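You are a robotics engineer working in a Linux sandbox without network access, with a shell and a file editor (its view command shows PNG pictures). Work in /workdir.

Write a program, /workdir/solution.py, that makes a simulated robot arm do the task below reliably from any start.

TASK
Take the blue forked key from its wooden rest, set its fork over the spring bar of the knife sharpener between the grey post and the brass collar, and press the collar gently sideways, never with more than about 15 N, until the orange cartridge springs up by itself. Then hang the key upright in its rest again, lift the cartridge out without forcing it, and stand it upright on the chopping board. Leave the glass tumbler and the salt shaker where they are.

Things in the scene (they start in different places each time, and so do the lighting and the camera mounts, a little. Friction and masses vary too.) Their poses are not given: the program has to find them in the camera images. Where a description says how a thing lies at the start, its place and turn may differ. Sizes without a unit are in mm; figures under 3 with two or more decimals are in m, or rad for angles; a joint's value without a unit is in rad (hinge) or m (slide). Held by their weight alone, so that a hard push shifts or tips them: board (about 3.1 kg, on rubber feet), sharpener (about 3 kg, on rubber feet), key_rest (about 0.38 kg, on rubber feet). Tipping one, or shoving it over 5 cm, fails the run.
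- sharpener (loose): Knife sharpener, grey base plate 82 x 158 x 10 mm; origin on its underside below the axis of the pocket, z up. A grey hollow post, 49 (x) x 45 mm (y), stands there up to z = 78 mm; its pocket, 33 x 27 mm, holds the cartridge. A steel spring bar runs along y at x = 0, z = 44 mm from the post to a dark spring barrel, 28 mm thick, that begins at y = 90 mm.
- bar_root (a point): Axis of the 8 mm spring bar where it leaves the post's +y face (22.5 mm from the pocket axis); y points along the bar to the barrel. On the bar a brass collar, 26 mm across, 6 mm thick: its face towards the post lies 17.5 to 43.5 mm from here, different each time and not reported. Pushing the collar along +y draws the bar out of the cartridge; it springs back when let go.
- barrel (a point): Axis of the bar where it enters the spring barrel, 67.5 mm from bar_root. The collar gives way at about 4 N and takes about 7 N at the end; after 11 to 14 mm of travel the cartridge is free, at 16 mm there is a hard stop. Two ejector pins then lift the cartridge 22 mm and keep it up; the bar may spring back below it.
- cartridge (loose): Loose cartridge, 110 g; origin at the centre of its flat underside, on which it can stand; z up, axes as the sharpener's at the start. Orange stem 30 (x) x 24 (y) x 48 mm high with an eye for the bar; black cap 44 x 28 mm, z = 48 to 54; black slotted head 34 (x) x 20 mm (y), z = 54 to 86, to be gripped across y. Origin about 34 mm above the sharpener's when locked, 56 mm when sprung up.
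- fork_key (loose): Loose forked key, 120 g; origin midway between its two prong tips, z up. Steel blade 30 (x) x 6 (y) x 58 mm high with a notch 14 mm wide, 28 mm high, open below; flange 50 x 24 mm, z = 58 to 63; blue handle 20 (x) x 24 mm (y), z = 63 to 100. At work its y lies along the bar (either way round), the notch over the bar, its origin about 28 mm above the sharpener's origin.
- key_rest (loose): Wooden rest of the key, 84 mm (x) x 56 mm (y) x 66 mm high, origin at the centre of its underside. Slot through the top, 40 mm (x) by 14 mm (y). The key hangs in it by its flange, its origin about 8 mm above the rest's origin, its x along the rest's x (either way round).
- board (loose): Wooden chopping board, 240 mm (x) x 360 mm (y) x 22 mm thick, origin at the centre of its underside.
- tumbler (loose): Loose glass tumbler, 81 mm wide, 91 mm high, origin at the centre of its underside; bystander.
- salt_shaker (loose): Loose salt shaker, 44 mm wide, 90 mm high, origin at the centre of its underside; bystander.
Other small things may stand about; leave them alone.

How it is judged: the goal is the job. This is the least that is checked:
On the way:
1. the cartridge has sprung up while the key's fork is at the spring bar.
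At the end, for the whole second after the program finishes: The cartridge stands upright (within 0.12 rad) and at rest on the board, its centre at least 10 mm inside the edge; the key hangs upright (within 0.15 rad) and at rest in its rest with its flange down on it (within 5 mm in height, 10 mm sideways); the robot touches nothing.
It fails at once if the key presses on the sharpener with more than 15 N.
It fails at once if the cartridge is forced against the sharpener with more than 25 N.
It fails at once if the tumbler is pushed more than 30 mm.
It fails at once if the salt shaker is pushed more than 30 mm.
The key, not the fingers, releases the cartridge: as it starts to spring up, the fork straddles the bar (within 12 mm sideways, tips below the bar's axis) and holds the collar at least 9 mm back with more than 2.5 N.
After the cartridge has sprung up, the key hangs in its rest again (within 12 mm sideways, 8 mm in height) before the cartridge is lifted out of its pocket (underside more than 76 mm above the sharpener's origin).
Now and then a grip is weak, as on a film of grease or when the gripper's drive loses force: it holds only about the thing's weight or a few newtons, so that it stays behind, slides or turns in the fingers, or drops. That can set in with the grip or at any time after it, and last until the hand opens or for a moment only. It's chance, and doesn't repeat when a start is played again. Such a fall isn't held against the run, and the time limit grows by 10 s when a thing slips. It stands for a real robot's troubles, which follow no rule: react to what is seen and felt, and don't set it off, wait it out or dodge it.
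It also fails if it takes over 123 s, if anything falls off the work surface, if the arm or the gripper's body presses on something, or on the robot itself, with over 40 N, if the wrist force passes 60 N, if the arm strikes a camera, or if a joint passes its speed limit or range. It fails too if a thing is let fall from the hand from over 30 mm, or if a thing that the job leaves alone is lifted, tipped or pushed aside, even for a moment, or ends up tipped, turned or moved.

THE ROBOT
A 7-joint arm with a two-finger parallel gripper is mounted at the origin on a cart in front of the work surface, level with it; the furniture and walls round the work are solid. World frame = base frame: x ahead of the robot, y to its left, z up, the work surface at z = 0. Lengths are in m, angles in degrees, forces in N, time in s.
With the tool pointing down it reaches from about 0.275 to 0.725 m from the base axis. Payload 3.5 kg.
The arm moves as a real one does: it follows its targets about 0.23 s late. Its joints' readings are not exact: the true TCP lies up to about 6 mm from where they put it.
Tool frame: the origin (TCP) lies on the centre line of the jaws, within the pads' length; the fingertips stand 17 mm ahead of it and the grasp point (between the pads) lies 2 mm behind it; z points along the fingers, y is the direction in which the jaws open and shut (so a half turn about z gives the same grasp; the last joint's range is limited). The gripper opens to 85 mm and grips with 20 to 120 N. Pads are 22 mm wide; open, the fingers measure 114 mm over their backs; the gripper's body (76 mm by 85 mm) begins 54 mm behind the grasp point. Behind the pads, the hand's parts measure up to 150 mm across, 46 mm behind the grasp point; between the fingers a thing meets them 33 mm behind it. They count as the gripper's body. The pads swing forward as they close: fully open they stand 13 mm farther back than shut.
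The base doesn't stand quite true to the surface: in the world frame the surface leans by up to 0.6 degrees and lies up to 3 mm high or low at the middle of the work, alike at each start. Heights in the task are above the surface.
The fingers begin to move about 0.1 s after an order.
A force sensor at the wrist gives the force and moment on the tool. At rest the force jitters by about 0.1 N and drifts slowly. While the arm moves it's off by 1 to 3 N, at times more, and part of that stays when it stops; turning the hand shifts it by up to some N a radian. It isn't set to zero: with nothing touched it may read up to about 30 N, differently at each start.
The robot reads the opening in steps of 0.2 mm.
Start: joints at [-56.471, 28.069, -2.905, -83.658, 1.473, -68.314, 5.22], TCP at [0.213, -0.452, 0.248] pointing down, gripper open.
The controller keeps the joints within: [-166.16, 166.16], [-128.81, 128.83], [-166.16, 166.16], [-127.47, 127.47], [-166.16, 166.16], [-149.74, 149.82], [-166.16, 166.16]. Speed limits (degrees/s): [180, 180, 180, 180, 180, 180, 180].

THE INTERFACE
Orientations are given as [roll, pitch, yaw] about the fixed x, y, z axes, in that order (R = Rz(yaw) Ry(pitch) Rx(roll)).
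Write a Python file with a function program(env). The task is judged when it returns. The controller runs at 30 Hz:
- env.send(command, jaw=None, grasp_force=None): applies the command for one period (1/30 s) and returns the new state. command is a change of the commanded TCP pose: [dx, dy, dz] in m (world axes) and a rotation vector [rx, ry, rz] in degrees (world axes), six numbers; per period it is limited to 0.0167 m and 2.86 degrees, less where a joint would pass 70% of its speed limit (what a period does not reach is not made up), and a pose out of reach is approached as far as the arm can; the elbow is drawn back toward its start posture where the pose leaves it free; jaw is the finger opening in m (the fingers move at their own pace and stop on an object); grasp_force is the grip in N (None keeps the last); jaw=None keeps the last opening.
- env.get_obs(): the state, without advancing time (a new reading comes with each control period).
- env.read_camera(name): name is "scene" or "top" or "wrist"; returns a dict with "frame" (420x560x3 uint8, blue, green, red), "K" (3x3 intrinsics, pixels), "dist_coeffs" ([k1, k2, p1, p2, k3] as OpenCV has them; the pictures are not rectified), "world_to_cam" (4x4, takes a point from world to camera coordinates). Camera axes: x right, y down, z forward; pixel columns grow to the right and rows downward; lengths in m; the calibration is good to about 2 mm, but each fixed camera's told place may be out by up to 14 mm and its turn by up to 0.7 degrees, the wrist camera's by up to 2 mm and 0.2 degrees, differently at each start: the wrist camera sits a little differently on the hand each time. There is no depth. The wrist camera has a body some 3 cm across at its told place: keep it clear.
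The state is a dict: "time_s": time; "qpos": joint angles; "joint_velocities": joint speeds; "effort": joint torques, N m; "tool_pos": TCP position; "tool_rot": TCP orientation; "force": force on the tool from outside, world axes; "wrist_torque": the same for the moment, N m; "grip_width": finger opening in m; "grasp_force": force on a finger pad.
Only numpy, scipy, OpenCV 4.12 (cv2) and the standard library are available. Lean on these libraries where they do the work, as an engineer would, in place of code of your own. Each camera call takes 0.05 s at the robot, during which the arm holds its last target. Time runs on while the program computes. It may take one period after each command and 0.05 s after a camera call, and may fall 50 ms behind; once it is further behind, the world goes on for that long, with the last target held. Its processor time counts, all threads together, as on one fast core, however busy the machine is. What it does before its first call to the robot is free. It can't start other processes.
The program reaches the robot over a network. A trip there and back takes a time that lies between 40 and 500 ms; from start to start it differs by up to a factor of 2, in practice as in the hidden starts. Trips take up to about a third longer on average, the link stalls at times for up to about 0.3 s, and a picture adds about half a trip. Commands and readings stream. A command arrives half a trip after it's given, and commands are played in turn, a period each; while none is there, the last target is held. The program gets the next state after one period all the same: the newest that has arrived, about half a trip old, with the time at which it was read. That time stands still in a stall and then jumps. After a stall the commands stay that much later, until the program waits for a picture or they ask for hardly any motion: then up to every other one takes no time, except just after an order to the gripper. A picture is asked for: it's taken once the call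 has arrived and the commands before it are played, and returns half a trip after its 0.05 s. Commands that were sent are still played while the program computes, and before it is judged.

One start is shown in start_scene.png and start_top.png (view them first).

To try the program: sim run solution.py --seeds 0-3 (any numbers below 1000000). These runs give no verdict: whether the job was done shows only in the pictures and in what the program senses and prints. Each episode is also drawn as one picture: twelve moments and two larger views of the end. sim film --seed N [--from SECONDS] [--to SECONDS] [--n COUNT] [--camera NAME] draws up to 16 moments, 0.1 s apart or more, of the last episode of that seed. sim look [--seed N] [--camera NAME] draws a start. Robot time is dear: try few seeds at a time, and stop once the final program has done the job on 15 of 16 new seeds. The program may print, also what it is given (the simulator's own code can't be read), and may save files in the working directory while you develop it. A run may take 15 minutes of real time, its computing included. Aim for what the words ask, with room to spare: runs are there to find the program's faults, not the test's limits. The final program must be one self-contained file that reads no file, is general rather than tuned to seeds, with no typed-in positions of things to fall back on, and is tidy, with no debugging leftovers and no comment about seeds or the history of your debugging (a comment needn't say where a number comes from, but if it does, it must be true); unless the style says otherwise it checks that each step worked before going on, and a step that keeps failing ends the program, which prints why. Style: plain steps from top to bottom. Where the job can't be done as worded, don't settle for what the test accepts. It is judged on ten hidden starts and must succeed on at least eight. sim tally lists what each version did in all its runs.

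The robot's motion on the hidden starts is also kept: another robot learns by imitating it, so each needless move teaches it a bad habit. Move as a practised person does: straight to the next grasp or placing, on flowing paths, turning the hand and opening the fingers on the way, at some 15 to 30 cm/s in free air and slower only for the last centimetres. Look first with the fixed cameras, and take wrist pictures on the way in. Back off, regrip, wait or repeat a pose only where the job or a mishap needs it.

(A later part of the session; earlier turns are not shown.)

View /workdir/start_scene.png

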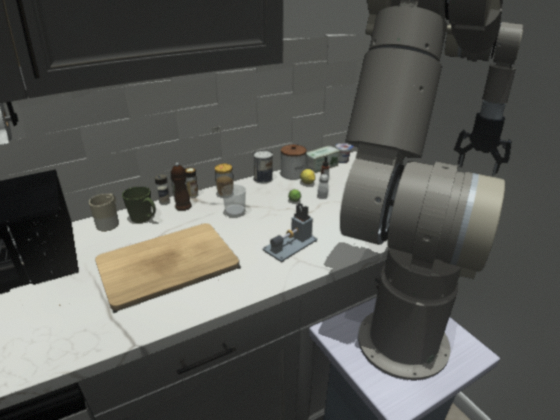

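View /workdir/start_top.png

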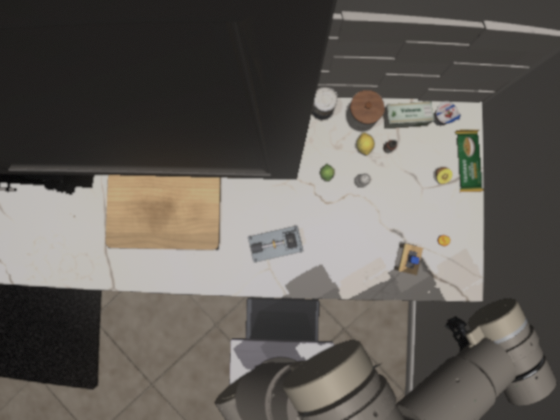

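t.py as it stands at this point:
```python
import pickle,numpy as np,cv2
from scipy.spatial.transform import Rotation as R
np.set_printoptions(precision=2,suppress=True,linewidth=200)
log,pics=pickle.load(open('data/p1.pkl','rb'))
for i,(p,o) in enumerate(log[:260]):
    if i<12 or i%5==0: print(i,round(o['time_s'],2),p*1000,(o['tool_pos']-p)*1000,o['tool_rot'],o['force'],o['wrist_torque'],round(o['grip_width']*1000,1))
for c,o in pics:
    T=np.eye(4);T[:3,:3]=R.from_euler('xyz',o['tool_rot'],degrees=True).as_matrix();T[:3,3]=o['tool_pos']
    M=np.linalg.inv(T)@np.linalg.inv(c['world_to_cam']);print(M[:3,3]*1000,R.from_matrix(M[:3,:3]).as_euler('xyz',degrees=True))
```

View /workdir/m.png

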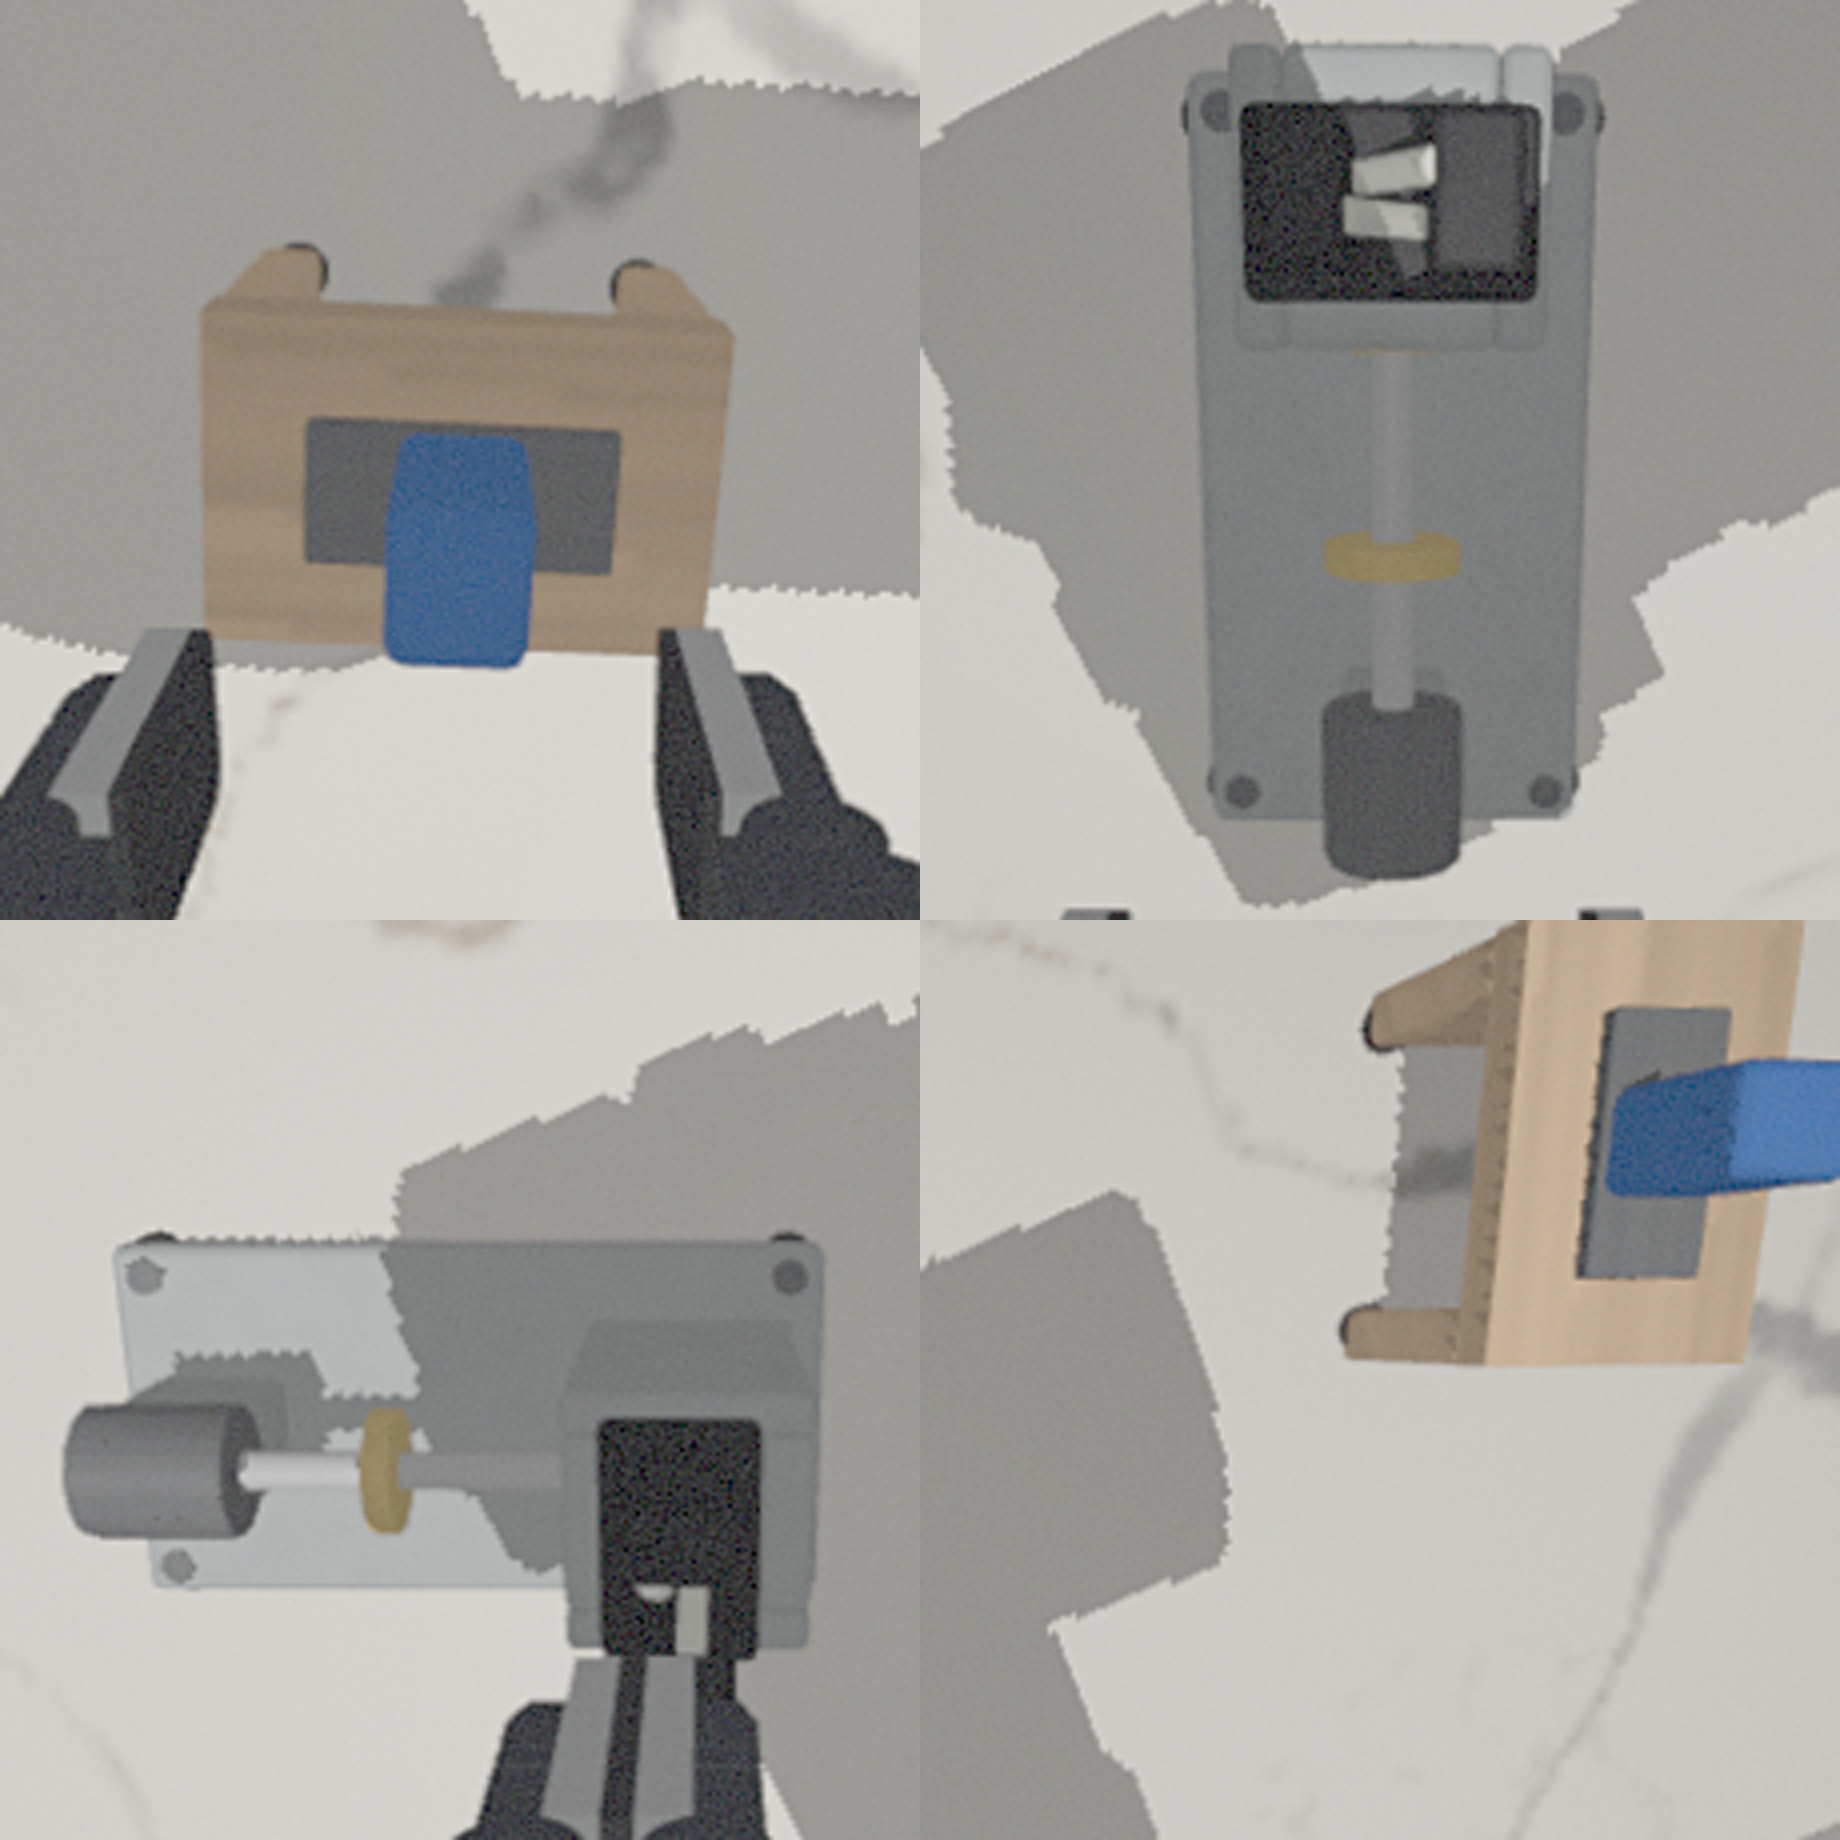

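```bash
cd /workdir; cat > part_vision.py <<'E'
import itertools

import cv2
import numpy as np
from scipy.spatial.transform import Rotation

MM = 0.001
UP = np.array([0.0, 0.0, 1.0])


class Failure(Exception):
    """A step did not work and cannot be put right."""


# ------------------------------------------------------------------ poses (4 x 4)

def pose(x=0.0, y=0.0, z=0.0, roll=0.0, pitch=0.0, yaw=0.0):
    T = np.eye(4)
    T[:3, :3] = Rotation.from_euler("xyz", [roll, pitch, yaw], degrees=True).as_matrix()
    T[:3, 3] = x, y, z
    return T


inv = np.linalg.inv


def apply(T, points):
    return np.asarray(points) @ T[:3, :3].T + T[:3, 3]


def shifted(T, offset):
    moved = T.copy()
    moved[:3, 3] += offset
    return moved


def at_height(T, z):
    return shifted(T, UP * (z - T[2, 3]))


def yaw_of(T):
    return np.degrees(np.arctan2(T[1, 0], T[0, 0]))


def tilt_of(T):
    return np.degrees(np.arccos(np.clip(T[2, 2], -1, 1)))


def turn_between(A, B):
    """Rotation vector (degrees, world axes) that turns pose A into pose B."""
    return Rotation.from_matrix(B[:3, :3] @ A[:3, :3].T).as_rotvec(degrees=True)


# ------------------------------------------------------------------ shapes: lists of convex parts

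def box(size_x, size_y, z0, z1, x=0.0, y=0.0):
    corners = itertools.product((x - size_x / 2, x + size_x / 2), (y - size_y / 2, y + size_y / 2), (z0, z1))
    return np.array(list(corners)) * MM


def rod(diameter, y0, y1, z=44.0):
    angles = np.linspace(0, 2 * np.pi, 16, endpoint=False)
    return np.array([(diameter / 2 * np.cos(a), y, z + diameter / 2 * np.sin(a)) for a in angles for y in (y0, y1)]) * MM


def raised(shape, height):
    return [part + UP * height for part in shape]


KEY = [box(20, 24, 63, 100), box(50, 24, 58, 63), box(30, 6, 28, 58), box(8, 6, 0, 28, x=-11), box(8, 6, 0, 28, x=11)]
REST = [box(84, 56, 58, 66)]
CARTRIDGE = [box(30, 24, 0, 48), box(44, 28, 48, 54), box(34, 20, 54, 86)]
SHARPENER = [box(82, 158, 0, 10, y=47), box(49, 45, 10, 78), rod(28, 90, 122), rod(8, 22.5, 90)]
COLLAR = [rod(26, 0, 6)]


def hand_shape(opening):
    """The fingers and their linkage in the tool frame, a little oversize: what they hide."""
    side = opening / MM / 2 + 7
    return [box(24, 15, -22, 19, y=-side), box(24, 15, -22, 19, y=side), box(42, 150, -60, -14)]


# ------------------------------------------------------------------ vision

class View:
    """One picture, with its geometry and edge maps."""

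    def __init__(self, shot):
        self.frame = shot["frame"]
        self.K = np.asarray(shot["K"], float)
        self.dist = np.asarray(shot["dist_coeffs"], float)
        self.camera = inv(shot["world_to_cam"])
        self.smooth = cv2.GaussianBlur(self.frame.astype(np.float32), (0, 0), 0.8)
        self.dx = cv2.Sobel(self.smooth, -1, 1, 0, scale=1 / 8)
        self.dy = cv2.Sobel(self.smooth, -1, 0, 1, scale=1 / 8)

    def project(self, points, T=np.eye(4)):
        """Pixels of points given in frame T, and their derivatives by those points."""
        to_camera = inv(self.camera) @ T
        pixels, jacobian = cv2.projectPoints(apply(to_camera, points), np.zeros(3), np.zeros(3), self.K, self.dist)
        return pixels[:, 0], jacobian[:, 3:6].reshape(-1, 2, 3) @ to_camera[:3, :3]

    def on_plane(self, pixels, z):
        """Where the rays through the pixels meet the level plane at height z."""
        flat = cv2.undistortPoints(np.asarray(pixels, float).reshape(-1, 1, 2), self.K, self.dist)[:, 0]
        rays = np.c_[flat, np.ones(len(flat))] @ self.camera[:3, :3].T
        return self.camera[:3, 3] + rays * ((z - self.camera[2, 3]) / rays[:, 2:])

    def hidden(self, points, T, part):
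        """Which world points lie behind the bounding box of a part that has pose T."""
        to_part = inv(T)
        eye = apply(to_part, self.camera[:3, 3])
        rays = apply(to_part, points) - eye + 1e-12
        ends = (np.array([part.min(0) + 0.3 * MM, part.max(0) - 0.3 * MM])[:, None] - eye) / rays
        enter, leave = ends.min(0).max(1), ends.max(0).min(1)
        return (enter < leave) & (enter < 1) & (leave > 0)

    def outline(self, shape, T, covers=(), spacing=3.0):
        """Visible points on the outlines of a shape's parts, with their normals in the picture."""
        points, normals, owners = [], [], []
        for index, part in enumerate(shape):
            pixels = self.project(part, T)[0]
            hull = cv2.convexHull(pixels.astype(np.float32), returnPoints=False).ravel()
            for a, b in zip(hull, np.roll(hull, -1)):
                along = pixels[b] - pixels[a]
                length = np.hypot(*along) + 1e-9
                count = int(np.clip(round(length / spacing), 0, 200))
                points.append(part[a] + (np.arange(count)[:, None] + 0.5) / max(count, 1) * (part[b] - part[a]))
                normals.append(np.tile([along[1] / length, -along[0] / length], (count, 1)))
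                owners.append(np.full(count, index))
        points, normals, owners = np.vstack(points), np.vstack(normals), np.concatenate(owners)
        pixels = self.project(points, T)[0]
        seen = np.all((pixels > 3) & (pixels < np.array(self.frame.shape[1::-1]) - 4), axis=1)
        world = apply(T, points)
        for index, part in enumerate(shape):
            seen &= ~self.hidden(world, T, part) | (owners == index)
        for cover, cover_pose in covers:
            for part in cover:
                seen &= ~self.hidden(world, cover_pose, part)
        return points[seen], normals[seen]

    def edge_strength(self, pixels, normals):
        """Colour gradient across and along the outline at pixels (n x m x 2) with normals (n x 2)."""
        grid = pixels.astype(np.float32)
        dx, dy = (cv2.remap(image, grid, None, cv2.INTER_LINEAR) for image in (self.dx, self.dy))
        nx, ny = normals.astype(np.float32).T[:, :, None, None]
        return np.linalg.norm(dx * nx + dy * ny, axis=2), np.linalg.norm(dy * nx - dx * ny, axis=2)

    def match(self, pixels, normals):
        """How well an outline lies on edges, 0 to 1, for each of the m placings in pixels (n x m x 2)."""
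        across, along = self.edge_strength(pixels, normals)
        return np.tanh(np.maximum(across - 2 * along - 0.5, 0) / 4).mean(0)

    def search(self, shape, guesses, reach, covers=()):
        """Slide each guessed pose over the picture by up to `reach` pixels and return the best."""
        steps = np.arange(-reach, reach + 0.1, 2.0)
        shifts = np.array(list(itertools.product(steps, steps)))
        best_score, best = -1.0, guesses[0]
        for T in guesses:
            points, normals = self.outline(shape, T, covers, spacing=5.0)
            if len(points) < 10:
                continue
            pixels = self.project(points, T)[0]
            scores = self.match(pixels[:, None] + shifts, normals)
            if scores.max() > best_score:
                centre = pixels.mean(0)
                before, after = self.on_plane([centre, centre + shifts[scores.argmax()]], apply(T, points)[:, 2].mean())
                best_score, best = scores.max(), shifted(T, after - before)
        return best

    def fit(self, shape, guess, doubt, covers=(), reaches=(5, 4, 3, 2, 2)):
        """Pull a shape's outline onto the picture's edges; returns the pose and the match, 0 to 1.

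        doubt: how far the guess may be out along (mm) and about (degrees) its own x, y, z.
        """
        scale = np.r_[np.multiply(doubt[:3], MM), np.radians(doubt[3:])]
        T, total = guess.copy(), np.zeros(6)
        for reach in reaches:
            points, normals = self.outline(shape, T, covers)
            if len(points) < 10:
                return guess, 0.0
            pixels, by_point = self.project(points, T)
            steps = np.arange(-reach, reach + 0.1, 0.25)
            across, along = self.edge_strength(pixels[:, None] + steps[:, None] * normals[:, None], normals)
            inner = across[:, 1:-1]
            peaks = (inner >= across[:, :-2]) & (inner > across[:, 2:])
            merit = peaks * np.tanh(np.maximum(inner - 2 * along[:, 1:-1] - 0.5, 0) / 4)
            choice = (merit * np.exp(-0.5 * (steps[1:-1] / reach) ** 2)).argmax(1)
            gaps, trust = steps[1:-1][choice], merit[np.arange(len(choice)), choice]
            push = np.einsum("ni,nij->nj", normals, by_point)
            J = np.c_[push, np.cross(points, push)] * scale
            step = np.zeros(6)
            for _ in range(5):
                weights = trust / (1 + ((gaps - J @ step) / (0.3 * reach)) ** 2)
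                step = np.linalg.solve(J.T @ (J * weights[:, None]) + np.eye(6), J.T @ (weights * gaps) - total)
            total += step
            T = T @ pose(*(step * scale)[:3], *np.degrees((step * scale)[3:]))
        return T, float(self.match(self.project(points, T)[0][:, None], normals)[0])
E
cat > dv.py <<'E'
import pickle,cv2,numpy as np
np.set_printoptions(precision=2,suppress=True,linewidth=200)
from scipy.spatial.transform import Rotation
def show(T): return np.r_[T[:3,3]*1000,Rotation.from_matrix(T[:3,:3]).as_euler('xyz',degrees=True)]
def draw(v,items,S=4,size=230,centre=None):
    pts=[v.project(v.outline(sh,T,cov)[0],T)[0] for sh,T,cov in items]
    c=np.vstack(pts).mean(0) if centre is None else np.array(centre)
    x,y=np.clip((c-size/2).astype(int),0,[560-size,420-size])
    f=v.frame[y:y+size,x:x+size];f=cv2.resize((255*(f/255.)**.6).astype('u1'),None,fx=S,fy=S,interpolation=cv2.INTER_CUBIC)
    for p,col in zip(pts,[(0,0,255),(0,255,0),(255,0,255),(0,255,255)]):
        for q in p: cv2.circle(f,tuple(((q-[x,y]+.5)*S-.5).round().astype(int).tolist()),1,col,-1)
    return f
def mont(ims,n,name='m.png'):
    ims=list(ims)
    while len(ims)%n: ims.append(ims[0]*0)
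    cv2.imwrite(name,np.vstack([np.hstack(ims[i:i+n]) for i in range(0,len(ims),n)]))
E
cat > t.py <<'E'
from part_vision import *
from dv import *
import time
log,pics=pickle.load(open('data/p1.pkl','rb'))
ims=[]
for i,(c,o) in enumerate(pics):
    t=time.process_time()
    v=View(c);tool=pose(*o['tool_pos'],*o['tool_rot']);cov=[(hand_shape(o['grip_width']),tool)]
    if i<4:
        sh=REST+raised(KEY[:2],.008)
        T=v.search(sh,[pose(.499,-.3425,0,yaw=-20+d) for d in(-6,0,6)],30,cov)
        T,q=v.fit(sh,T,(10,10,8,.3,.3,5),cov)
        K,qk=v.fit(KEY[:2],T@pose(z=.008),(4,4,4,.3,.3,5),cov)
        Rr,qr=v.fit(REST,T,(4,4,4,.3,.3,5),cov+[(KEY,K)])
        print(i,show(T),q,show(K),qk,show(Rr),qr,time.process_time()-t)
        if i in(0,3):ims.append(draw(v,[(KEY[:2],K,cov),(REST,Rr,cov+[(KEY,K)])]))
    else:
        sh=SHARPENER+raised(CARTRIDGE[1:2],.034)
        T=v.search(sh,[pose(.475,-.118,0,yaw=-25+d) for d in(-4,0,4)],30,cov)
        T,q=v.fit(sh,T,(10,10,8,.3,.3,5),cov)
        print(i,show(T),q,time.process_time()-t)
        if i in(5,6,7,8):ims.append(draw(v,[(sh,T,cov)]))
mont(ims,2)
E
python3 t.py
```

View /workdir/m.png

```text
0 [ 498.42 -346.88    3.51    0.25   -0.45  -22.99] 0.8773016929626465 [ 499.02 -345.69    8.12    0.41   -0.63  -23.15] 0.9082865118980408 [ 498.49 -347.07    3.97    0.3    -0.45  -22.99] 0.8603237867355347 0.3259859730000001
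1 [ 498.35 -346.81    3.09    0.09   -0.37  -22.97] 0.8784984946250916 [ 498.81 -345.86    8.18    0.1    -0.56  -22.97] 0.9044122099876404 [ 498.32 -347.      3.52    0.14   -0.38  -22.99] 0.8672857880592346 0.1447544540000001
2 [ 497.95 -347.28    3.49   -0.05   -0.49  -22.91] 0.883043646812439 [ 498.72 -345.89    8.66   -0.13   -0.74  -23.21] 0.9109181761741638 [ 497.92 -347.54    3.52   -0.06   -0.48  -22.92] 0.8508586287498474 0.12711508599999988
3 [ 498.01 -347.17    3.6     0.01   -0.55  -23.05] 0.8731833100318909 [ 498.67 -345.63    8.39   -0.08   -0.71  -23.01] 0.9122534394264221 [ 498.05 -347.38    3.82    0.12   -0.62  -22.96] 0.8420921564102173 0.13422156600000035
4 [ 472.75 -121.76   -0.11    0.11   -0.55  -25.25] 0.6724758148193359 0.292740373
5 [ 472.61 -121.68    0.12    0.3    -0.62  -25.41] 0.684817373752594 0.43377082300000014
6 [ 472.01 -121.92   -0.74    0.41   -0.79  -25.33] 0.7567049860954285 0.9709027610000001
7 [ 470.52 -121.26   -2.14    0.48   -0.85  -25.47] 0.7266370058059692 0.37333383699999967
8 [ 470.19 -121.4    -2.21    0.58   -1.06  -25.48] 0.7640751004219055 0.42494237400000046
```

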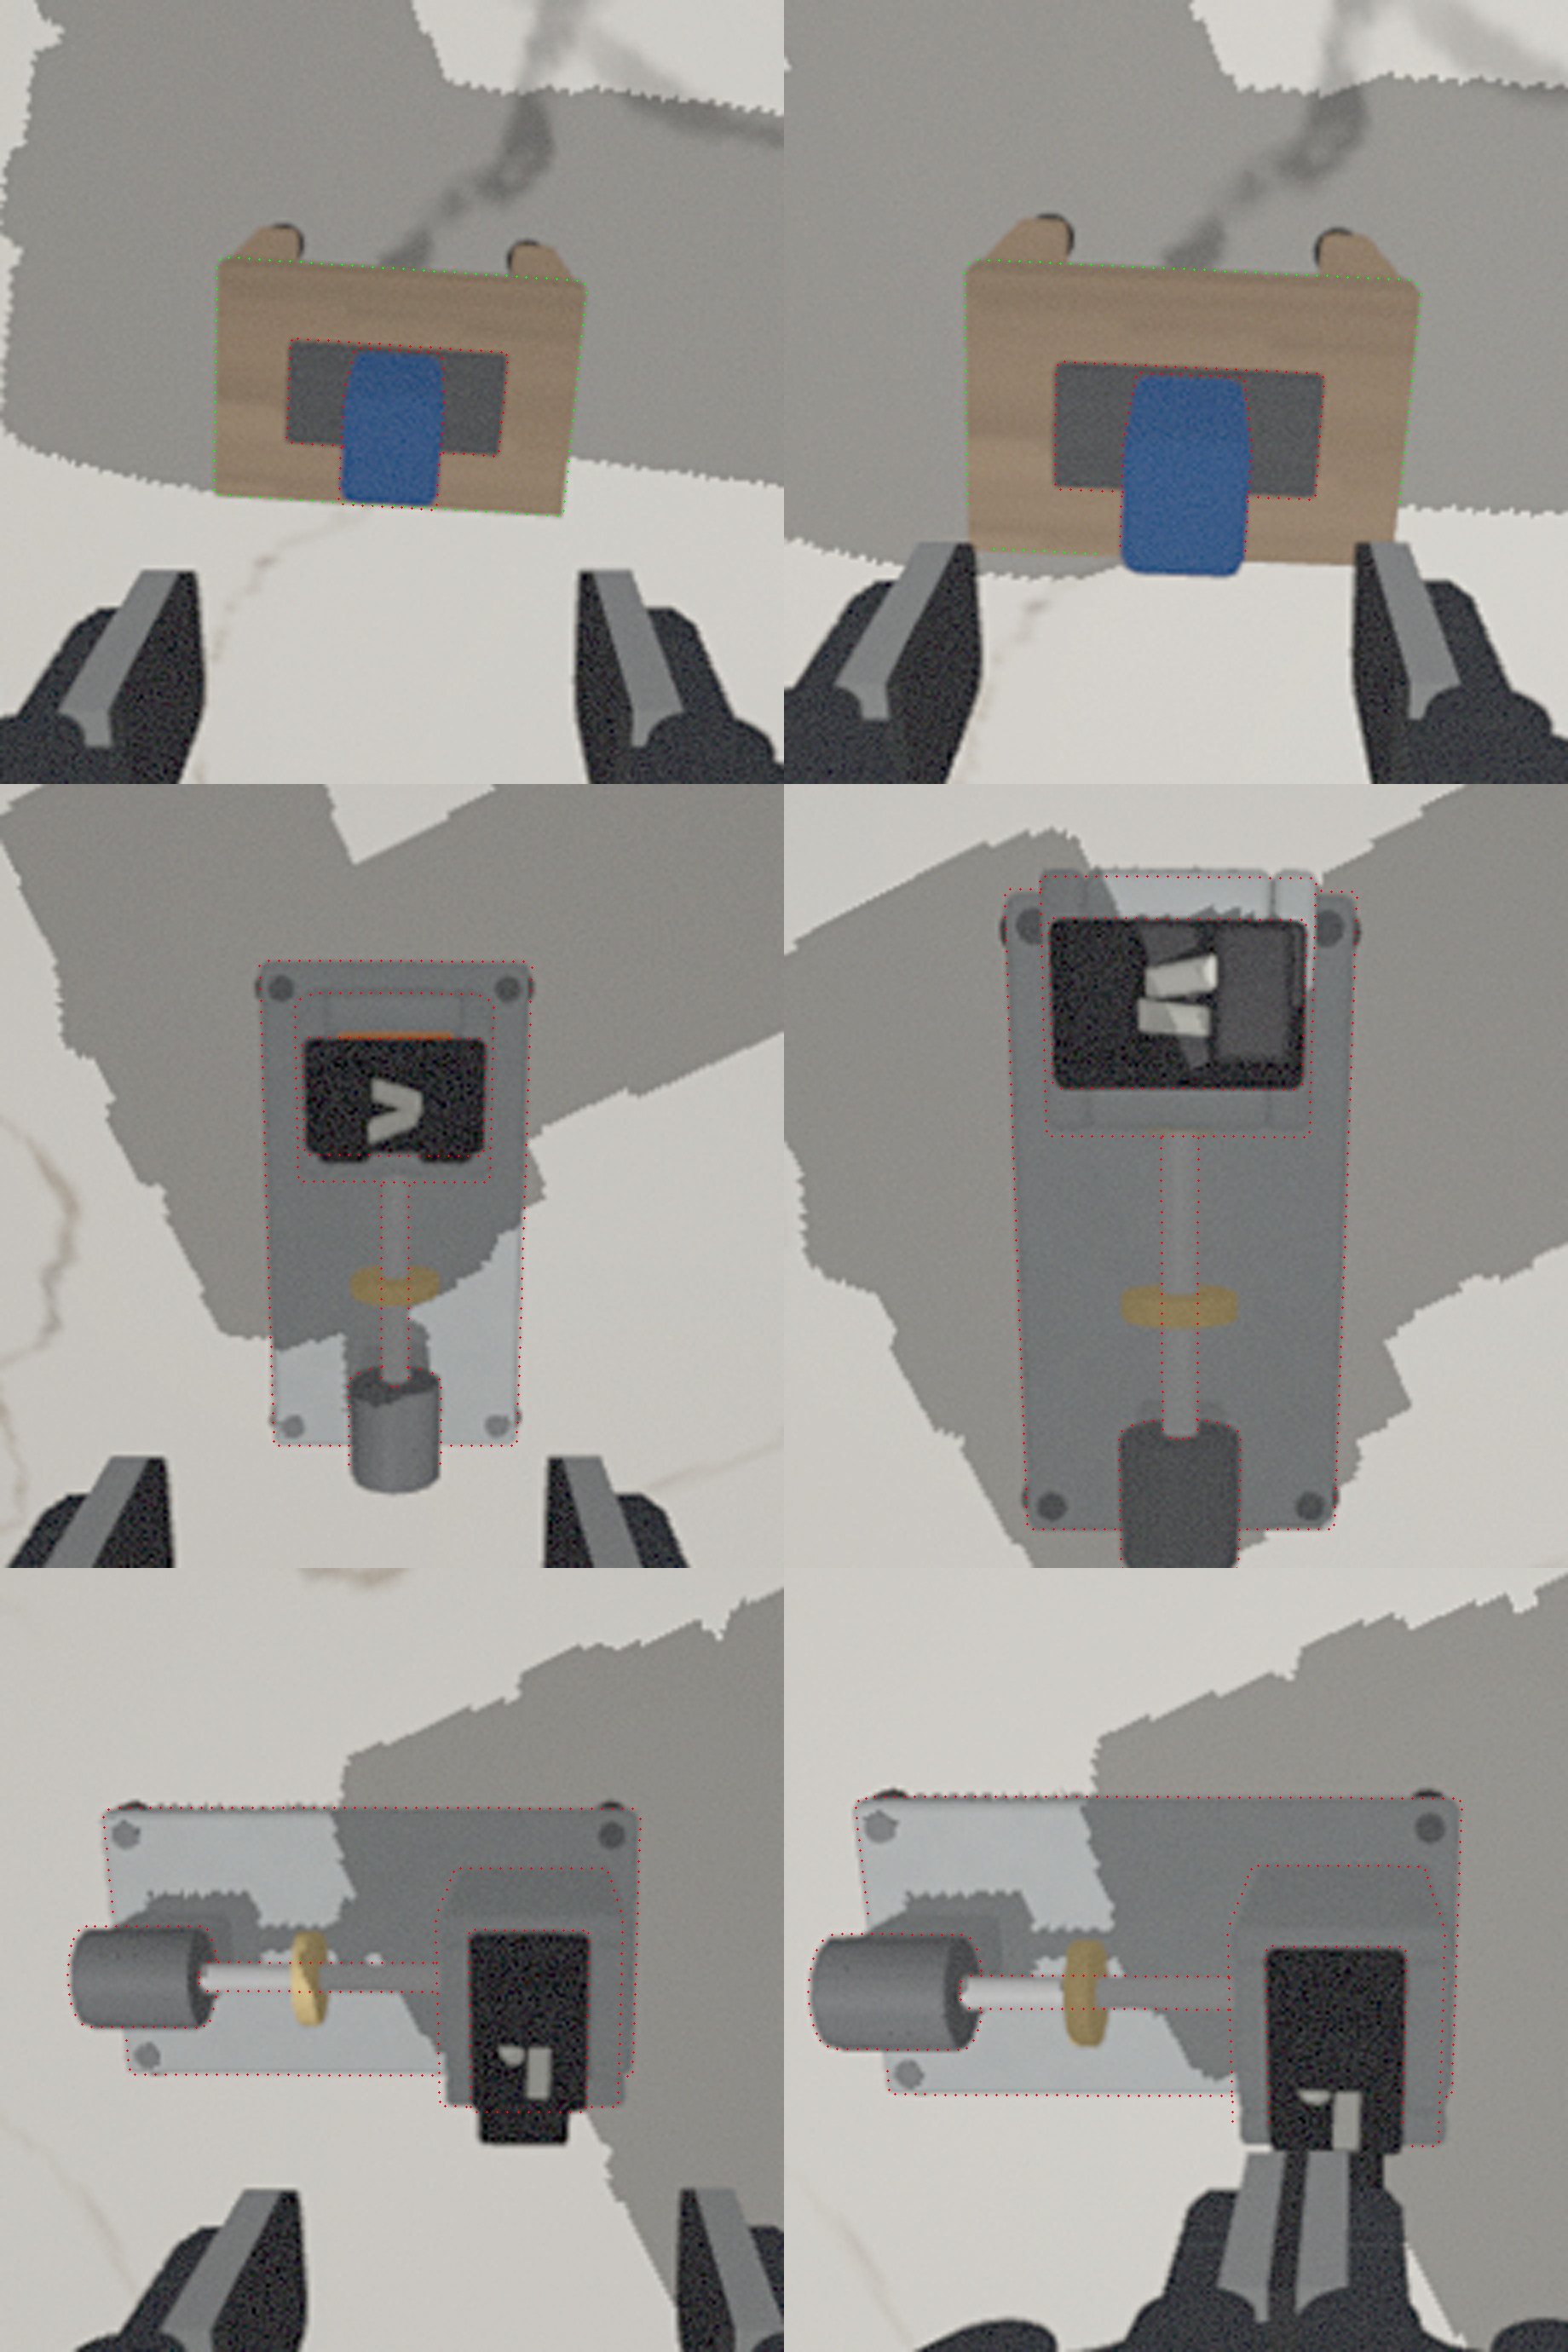

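```bash
cd /workdir; python3 - <<'E'
s=open('part_vision.py').read()
s=s.replace('''MM = 0.001
''','''cv2.setNumThreads(1)

MM = 0.001
''')
s=s.replace('''        self.dx = cv2.Sobel(self.smooth, -1, 1, 0, scale=1 / 8)
        self.dy = cv2.Sobel(self.smooth, -1, 0, 1, scale=1 / 8)
''','''        dx = cv2.Sobel(self.smooth, -1, 1, 0, scale=1 / 8)
        dy = cv2.Sobel(self.smooth, -1, 0, 1, scale=1 / 8)
        self.tensor = cv2.merge([cv2.transform(product, np.ones((1, 3))) for product in (dx * dx, dx * dy, dy * dy)])
''')
a=s.index('    def edge_strength');b=s.index('    def search')
s=s[:a]+'''    def edges(self, pixels, normals, interpolation=cv2.INTER_LINEAR):
        """At pixels (n x m x 2): the colour gradient along the normals (n x 2), and how edge-like it is, 0 to 1."""
        xx, xy, yy = cv2.split(cv2.remap(self.tensor, pixels.astype(np.float32), None, interpolation))
        nx, ny = normals.astype(np.float32).T[:, :, None]
        across = nx * nx * xx + 2 * nx * ny * xy + ny * ny * yy
        across, along = np.sqrt(np.maximum([across, xx + yy - across], 0))
        return across, np.tanh(np.maximum(across - 2 * along - 0.5, 0) / 4)

    def match(self, shape, T, covers=()):
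        """How well a shape's outline lies on edges, 0 to 1."""
        points, normals = self.outline(shape, T, covers)
        if len(points) < 10:
            return 0.0
        return float(self.edges(self.project(points, T)[0][:, None], normals)[1].mean())

'''+s[b:]
s=s.replace("scores = self.match(pixels[:, None] + shifts, normals)","scores = self.edges(pixels[:, None] + shifts, normals)[1].mean(0)")
s=s.replace("across, along = self.edge_strength(pixels[:, None] + steps[:, None] * normals[:, None], normals)","across, merit = self.edges(pixels[:, None] + steps[:, None] * normals[:, None], normals, cv2.INTER_CUBIC)")
s=s.replace('''            peaks = (inner >= across[:, :-2]) & (inner > across[:, 2:])
            merit = peaks * np.tanh(np.maximum(inner - 2 * along[:, 1:-1] - 0.5, 0) / 4)
''','''            merit = merit[:, 1:-1] * (inner >= across[:, :-2]) * (inner > across[:, 2:])
''')
s=s.replace("return T, float(self.match(self.project(points, T)[0][:, None], normals)[0])","return T, self.match(shape, T, covers)")
s+='''

class Plan:
    """The top picture redrawn as a map of the level plane at height z, over the arm's reach."""

    CELL = 3 * MM

    def __init__(self, view, z):
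        x, y = np.arange(0.15, 0.85, self.CELL), np.arange(-0.8, 0.8, self.CELL)
        self.points = np.stack(np.meshgrid(x, y, [z], indexing="ij"), -1)[:, :, 0]
        to_camera = inv(view.camera)
        homography = np.c_[to_camera[:3, :2] * self.CELL, apply(to_camera, self.points[0, 0])][:, [1, 0, 2]]
        maps = cv2.initUndistortRectifyMap(view.K, view.dist, inv(homography), np.eye(3), (len(y), len(x)), cv2.CV_32FC1)
        self.image = cv2.remap(view.smooth, *maps, cv2.INTER_LINEAR)
        self.radius = np.hypot(self.points[..., 0], self.points[..., 1])
        self.in_reach = (self.radius > REACH[0]) & (self.radius < REACH[1])
        grey = self.image.mean(2)
        counter = self.in_reach & (grey > np.percentile(grey[self.in_reach], 75))
        self.white = np.median(self.image[counter], axis=0)
        self.image /= self.white


def largest_blob(mask):
    count, labels, stats, _ = cv2.connectedComponentsWithStats(mask.astype(np.uint8))
    return labels == 1 + stats[1:, cv2.CC_STAT_AREA].argmax() if count > 1 else mask


def is_blue(image):
    blue, green, red = cv2.split(image)
    return (blue > 1.7 * red) & (blue > 1.25 * green)


def survey_rest(top):
    """Rough pose of the key's rest, from the blue handle and the outline round it."""
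    plan = Plan(top, 0.1)
    handle = largest_blob(is_blue(plan.image) & (plan.image[..., 0] > 0.3) & plan.in_reach)
    if handle.sum() < 10:
        raise Failure("the key is not in the top picture")
    x, y, _ = plan.points[handle].mean(0)
    shape = REST + raised(KEY[:2], KEY_IN_REST)
    guess = top.search(shape, [pose(x, y, yaw=yaw) for yaw in range(-90, 90, 6)], 2)
    return top.fit(shape, guess, (5, 5, 0, 0, 0, 5), reaches=(2, 2, 2))[0]


def survey_sharpener(top):
    """Rough pose of the sharpener, from its pattern of greys."""
    plan = Plan(top, 0.04)
    grey = plan.image.mean(2)
    size = 65
    cells = (np.arange(size) - size // 2) * plan.CELL
    x, y = np.meshgrid(cells, cells + PLATE_MIDDLE, indexing="ij")
    pattern = np.ones((size, size), np.float32)
    for part, shade in ((SHARPENER[0], 0.6), (SHARPENER[2], 0.25), (CARTRIDGE[1], 0.1)):
        pattern[(abs(x) < part[:, 0].max()) & (y > part[:, 1].min()) & (y < part[:, 1].max())] = shade
    best_score, best = 0.5, None
    for yaw in range(-180, 180, 10):
        turn = cv2.getRotationMatrix2D((size // 2, size // 2), yaw, 1)
        turned = cv2.warpAffine(pattern, turn, (size, size), borderValue=1.0)
        scores = np.pad(cv2.matchTemplate(grey, turned, cv2.TM_CCOEFF_NORMED), size // 2) * plan.in_reach
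        if scores.max() > best_score:
            x, y, _ = plan.points.reshape(-1, 3)[scores.argmax()]
            best_score, best = scores.max(), pose(x, y, yaw=yaw) @ pose(y=-PLATE_MIDDLE)
    if best is None:
        raise Failure("the sharpener is not in the top picture")
    shape = [SHARPENER[0], SHARPENER[2]] + raised(CARTRIDGE[1:2], LOCKED)
    guess = top.search(shape, [best @ pose(yaw=yaw) for yaw in (-5, 0, 5)], 4)
    return top.fit(shape, guess, (5, 5, 0, 0, 0, 5), reaches=(2, 2, 2))[0]


def survey_board(top, near):
    """The point well inside the chopping board that is closest to `near`."""
    plan = Plan(top, BOARD_TOP)
    blue, _, red = cv2.split(plan.image)
    wood = ((red > 1.25 * blue) & (red > 0.4)).astype(np.uint8)
    wood = largest_blob(cv2.morphologyEx(wood, cv2.MORPH_OPEN, np.ones((5, 5))))
    wood = cv2.morphologyEx(wood.astype(np.uint8), cv2.MORPH_CLOSE, np.ones((9, 9)))
    depth = cv2.distanceTransform(wood, cv2.DIST_L2, 5) * plan.CELL * plan.in_reach
    if depth.max() < 0.05:
        raise Failure("the chopping board is not in the top picture")
    spots = plan.points[depth >= min(0.085, 0.9 * depth.max())]
    return spots[np.linalg.norm(spots - near, axis=1).argmin()]
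'''
s=s.replace('''UP = np.array([0.0, 0.0, 1.0])
''','''UP = np.array([0.0, 0.0, 1.0])
REACH = (0.275, 0.725)

KEY_IN_REST = 8 * MM        # the key's origin above the rest's
LOCKED = 34 * MM            # the cartridge's origin above the sharpener's
SPRUNG = 56 * MM
PLATE_MIDDLE = 47 * MM      # along the sharpener's y
BOARD_TOP = 22 * MM
''')
open('part_vision.py','w').write(s)
E
for s in $(seq 12 35); do sim look --seed $s --camera top; done >/dev/null
cat > t2.py <<'E'
from part_vision import *
from dv import *
import time
c=pickle.load(open('data/start0.pkl','rb'))['top']
ims=[]
for i in range(6,42):
    c['frame']=cv2.imread(f'pics/look_{i}.png');t=time.process_time()
    v=View(c);r=survey_rest(v);s=survey_sharpener(v);b=survey_board(v,s[:3,3])
    print(i,show(r)[[0,1,5]],show(s)[[0,1,5]],b,round(time.process_time()-t,2))
    f=cv2.resize(v.frame,None,fx=2,fy=2,interpolation=cv2.INTER_CUBIC)
    for sh,T in((REST,r),(SHARPENER,s)):
        for q in v.project(v.outline(sh,T)[0],T)[0]: f[int(q[1]*2+1),int(q[0]*2+1)]=(0,0,255)
    q=v.project(b[None])[0][0];cv2.circle(f,(int(q[0]*2),int(q[1]*2)),4,(255,0,0),-1)
    ims.append(f[320:580,300:940])
mont(ims[:18],3);mont(ims[18:],3,'m2.png')
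E
python3 t2.py; python3 t.py
```

View /workdir/m2.png

```text
6 [ 498.96 -343.23  -23.33] [ 472.3  -118.8   -25.78] [0.47 0.33 0.02] 0.27
7 [ 503.12 -440.67    1.81] [ 627.   -168.24   24.21] [0.5  0.21 0.02] 0.35
8 [ 571.8  -317.85  -17.4 ] [ 478.02 -118.71  -19.75] [0.48 0.17 0.02] 0.33
9 [ 570.22 -409.95    2.59] [ 515.16 -178.61    4.85] [0.49 0.32 0.02] 0.3
10 [ 469.73 -387.33    0.78] [ 517.33 -163.47  -20.46] [0.52 0.22 0.02] 0.28
11 [ 553.59 -319.12  -11.39] [488.22  -4.91 -10.32] [0.48 0.28 0.02] 0.29
12 [ 469.74 -369.08   15.24] [ 625.92 -163.04   -8.09] [0.49 0.25 0.02] 0.27
13 [ 500.3  -340.13   -8.51] [459.57 -80.38 -13.3 ] [0.47 0.32 0.02] 0.31
14 [ 447.85 -364.1    -8.37] [478.24  -7.7   16.1 ] [0.44 0.32 0.02] 0.42
15 [ 551.75 -267.11  -23.02] [ 448.31 -197.86   13.67] [0.44 0.15 0.02] 0.38
16 [ 484.61 -315.31   -8.67] [ 471.94 -192.6   -16.52] [0.44 0.27 0.02] 0.32
17 [ 415.21 -429.66    0.49] [ 546.3  -176.58  -25.7 ] [0.47 0.21 0.02] 0.3
18 [ 424.07 -250.2     0.45] [ 542.28 -170.36  -18.39] [0.51 0.33 0.02] 0.29
19 [ 648.9  -255.9    15.23] [ 610.81 -125.56  -11.41] [0.54 0.26 0.02] 0.31
20 [ 553.   -259.2   -18.39] [ 548.76 -260.5   -99.56] [0.47 0.28 0.02] 0.25
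21 [ 515.14 -333.81   16.47] [ 444.99 -143.17  -22.9 ] [0.44 0.32 0.02] 0.28
22 [ 416.05 -257.97    8.22] [ 554.14 -231.95   -7.65] [0.5  0.12 0.02] 0.29
23 [ 426.37 -254.33    7.25] [ 553.52 -188.34   -5.55] [0.52 0.3  0.02] 0.29
24 [ 591.03 -238.03    9.37] [ 582.26 -247.12  -75.74] [0.5  0.22 0.02] 0.33
25 [ 371.84 -251.25   -3.67] [ 504.21 -174.39  -21.78] [0.47 0.25 0.02] 0.33
26 [ 412.25 -188.59   -9.22] [540.87 -27.6    2.29] [0.52 0.25 0.02] 0.37
27 [ 517.43 -263.7     6.5 ] [ 478.28 -148.12  -22.34] [0.46 0.31 0.02] 0.3
28 [ 416.47 -379.4   -20.75] [ 455.06 -224.76    6.85] [0.45 0.2  0.02] 0.34
29 [ 461.39 -312.69  -10.31] [ 460.71 -150.34  -21.48] [0.46 0.2  0.02] 0.35
30 [ 589.95 -354.68   -4.89] [ 555.89 -197.09   -0.54] [0.5  0.16 0.02] 0.39
31 [ 541.38 -359.34   15.95] [ 581.66 -241.17   -8.46] [0.51 0.25 0.02] 0.28
32 [ 487.85 -245.37   -7.44] [ 527.93 -124.92   10.83] [0.49 0.28 0.02] 0.27
33 [ 592.56 -288.45  -15.88] [ 465.78 -193.9   -10.2 ] [0.51 0.32 0.02] 0.3
34 [ 402.26 -222.     15.31] [ 579.92 -140.4   -23.77] [0.47 0.32 0.02] 0.28
35 [ 421.08 -402.26    3.21] [ 433.28 -214.99  -12.44] [0.46 0.2  0.02] 0.27
36 [ 436.35 -388.23    5.73] [ 607.75 -191.52    3.56] [0.53 0.19 0.02] 0.25
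37 [ 556.48 -329.73   22.85] [ 514.8  -146.39   -1.45] [0.48 0.31 0.02] 0.27
38 [ 459.57 -243.56    0.8 ] [483.2   29.37  -8.91] [0.47 0.3  0.02] 0.3
39 [ 562.43 -314.32  -21.46] [530.13 -59.89 -12.35] [0.49 0.24 0.02] 0.3
40 [ 545.24 -364.18    8.33] [488.11  27.41   9.4 ] [0.46 0.34 0.02] 0.33
41 [ 576.49 -384.28  -16.61] [529.88 -22.98  22.22] [0.48 0.36 0.02] 0.3
0 [ 498.53 -346.86    3.51    0.3    -0.5   -23.09] 0.8713554739952087 [ 499.18 -345.45    7.66    0.48   -0.67  -23.02] 0.8995038270950317 [ 498.56 -347.06    4.11    0.37   -0.52  -23.08] 0.8570544719696045 0.10857923800000013
1 [ 498.44 -346.88    3.34    0.15   -0.44  -22.99] 0.8759675621986389 [ 498.95 -345.82    8.16    0.19   -0.63  -23.04] 0.9017189741134644 [ 498.43 -347.07    3.87    0.21   -0.45  -22.97] 0.86201411485672 0.09082800899999999
2 [ 498.03 -347.35    3.44   -0.03   -0.55  -23.  ] 0.873237133026123 [ 498.74 -345.87    8.65   -0.12   -0.76  -23.05] 0.9112615585327148 [ 498.04 -347.53    3.47   -0.03   -0.55  -23.  ] 0.8494513034820557 0.09329052500000001
3 [ 498.14 -346.91    3.38   -0.09   -0.55  -22.97] 0.8652482628822327 [ 498.67 -345.86    8.57   -0.19   -0.77  -23.01] 0.9130624532699585 [ 498.01 -347.52    3.85    0.01   -0.62  -22.86] 0.8314771056175232 0.0877501989999998
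4 [ 472.83 -121.72   -0.3     0.2    -0.62  -25.25] 0.6667852997779846 0.09883963200000001
5 [ 472.71 -121.63   -0.09    0.25   -0.67  -25.4 ] 0.6876649856567383 0.09109257299999984
6 [ 472.07 -121.85   -0.57    0.46   -0.84  -25.32] 0.7564027905464172 0.10225100099999995
7 [ 470.59 -121.22   -2.19    0.57   -0.89  -25.44] 0.7150970697402954 0.09310168199999991
8 [ 470.4  -121.45   -2.13    0.6    -1.13  -25.38] 0.7613992094993591 0.09787091699999984
```

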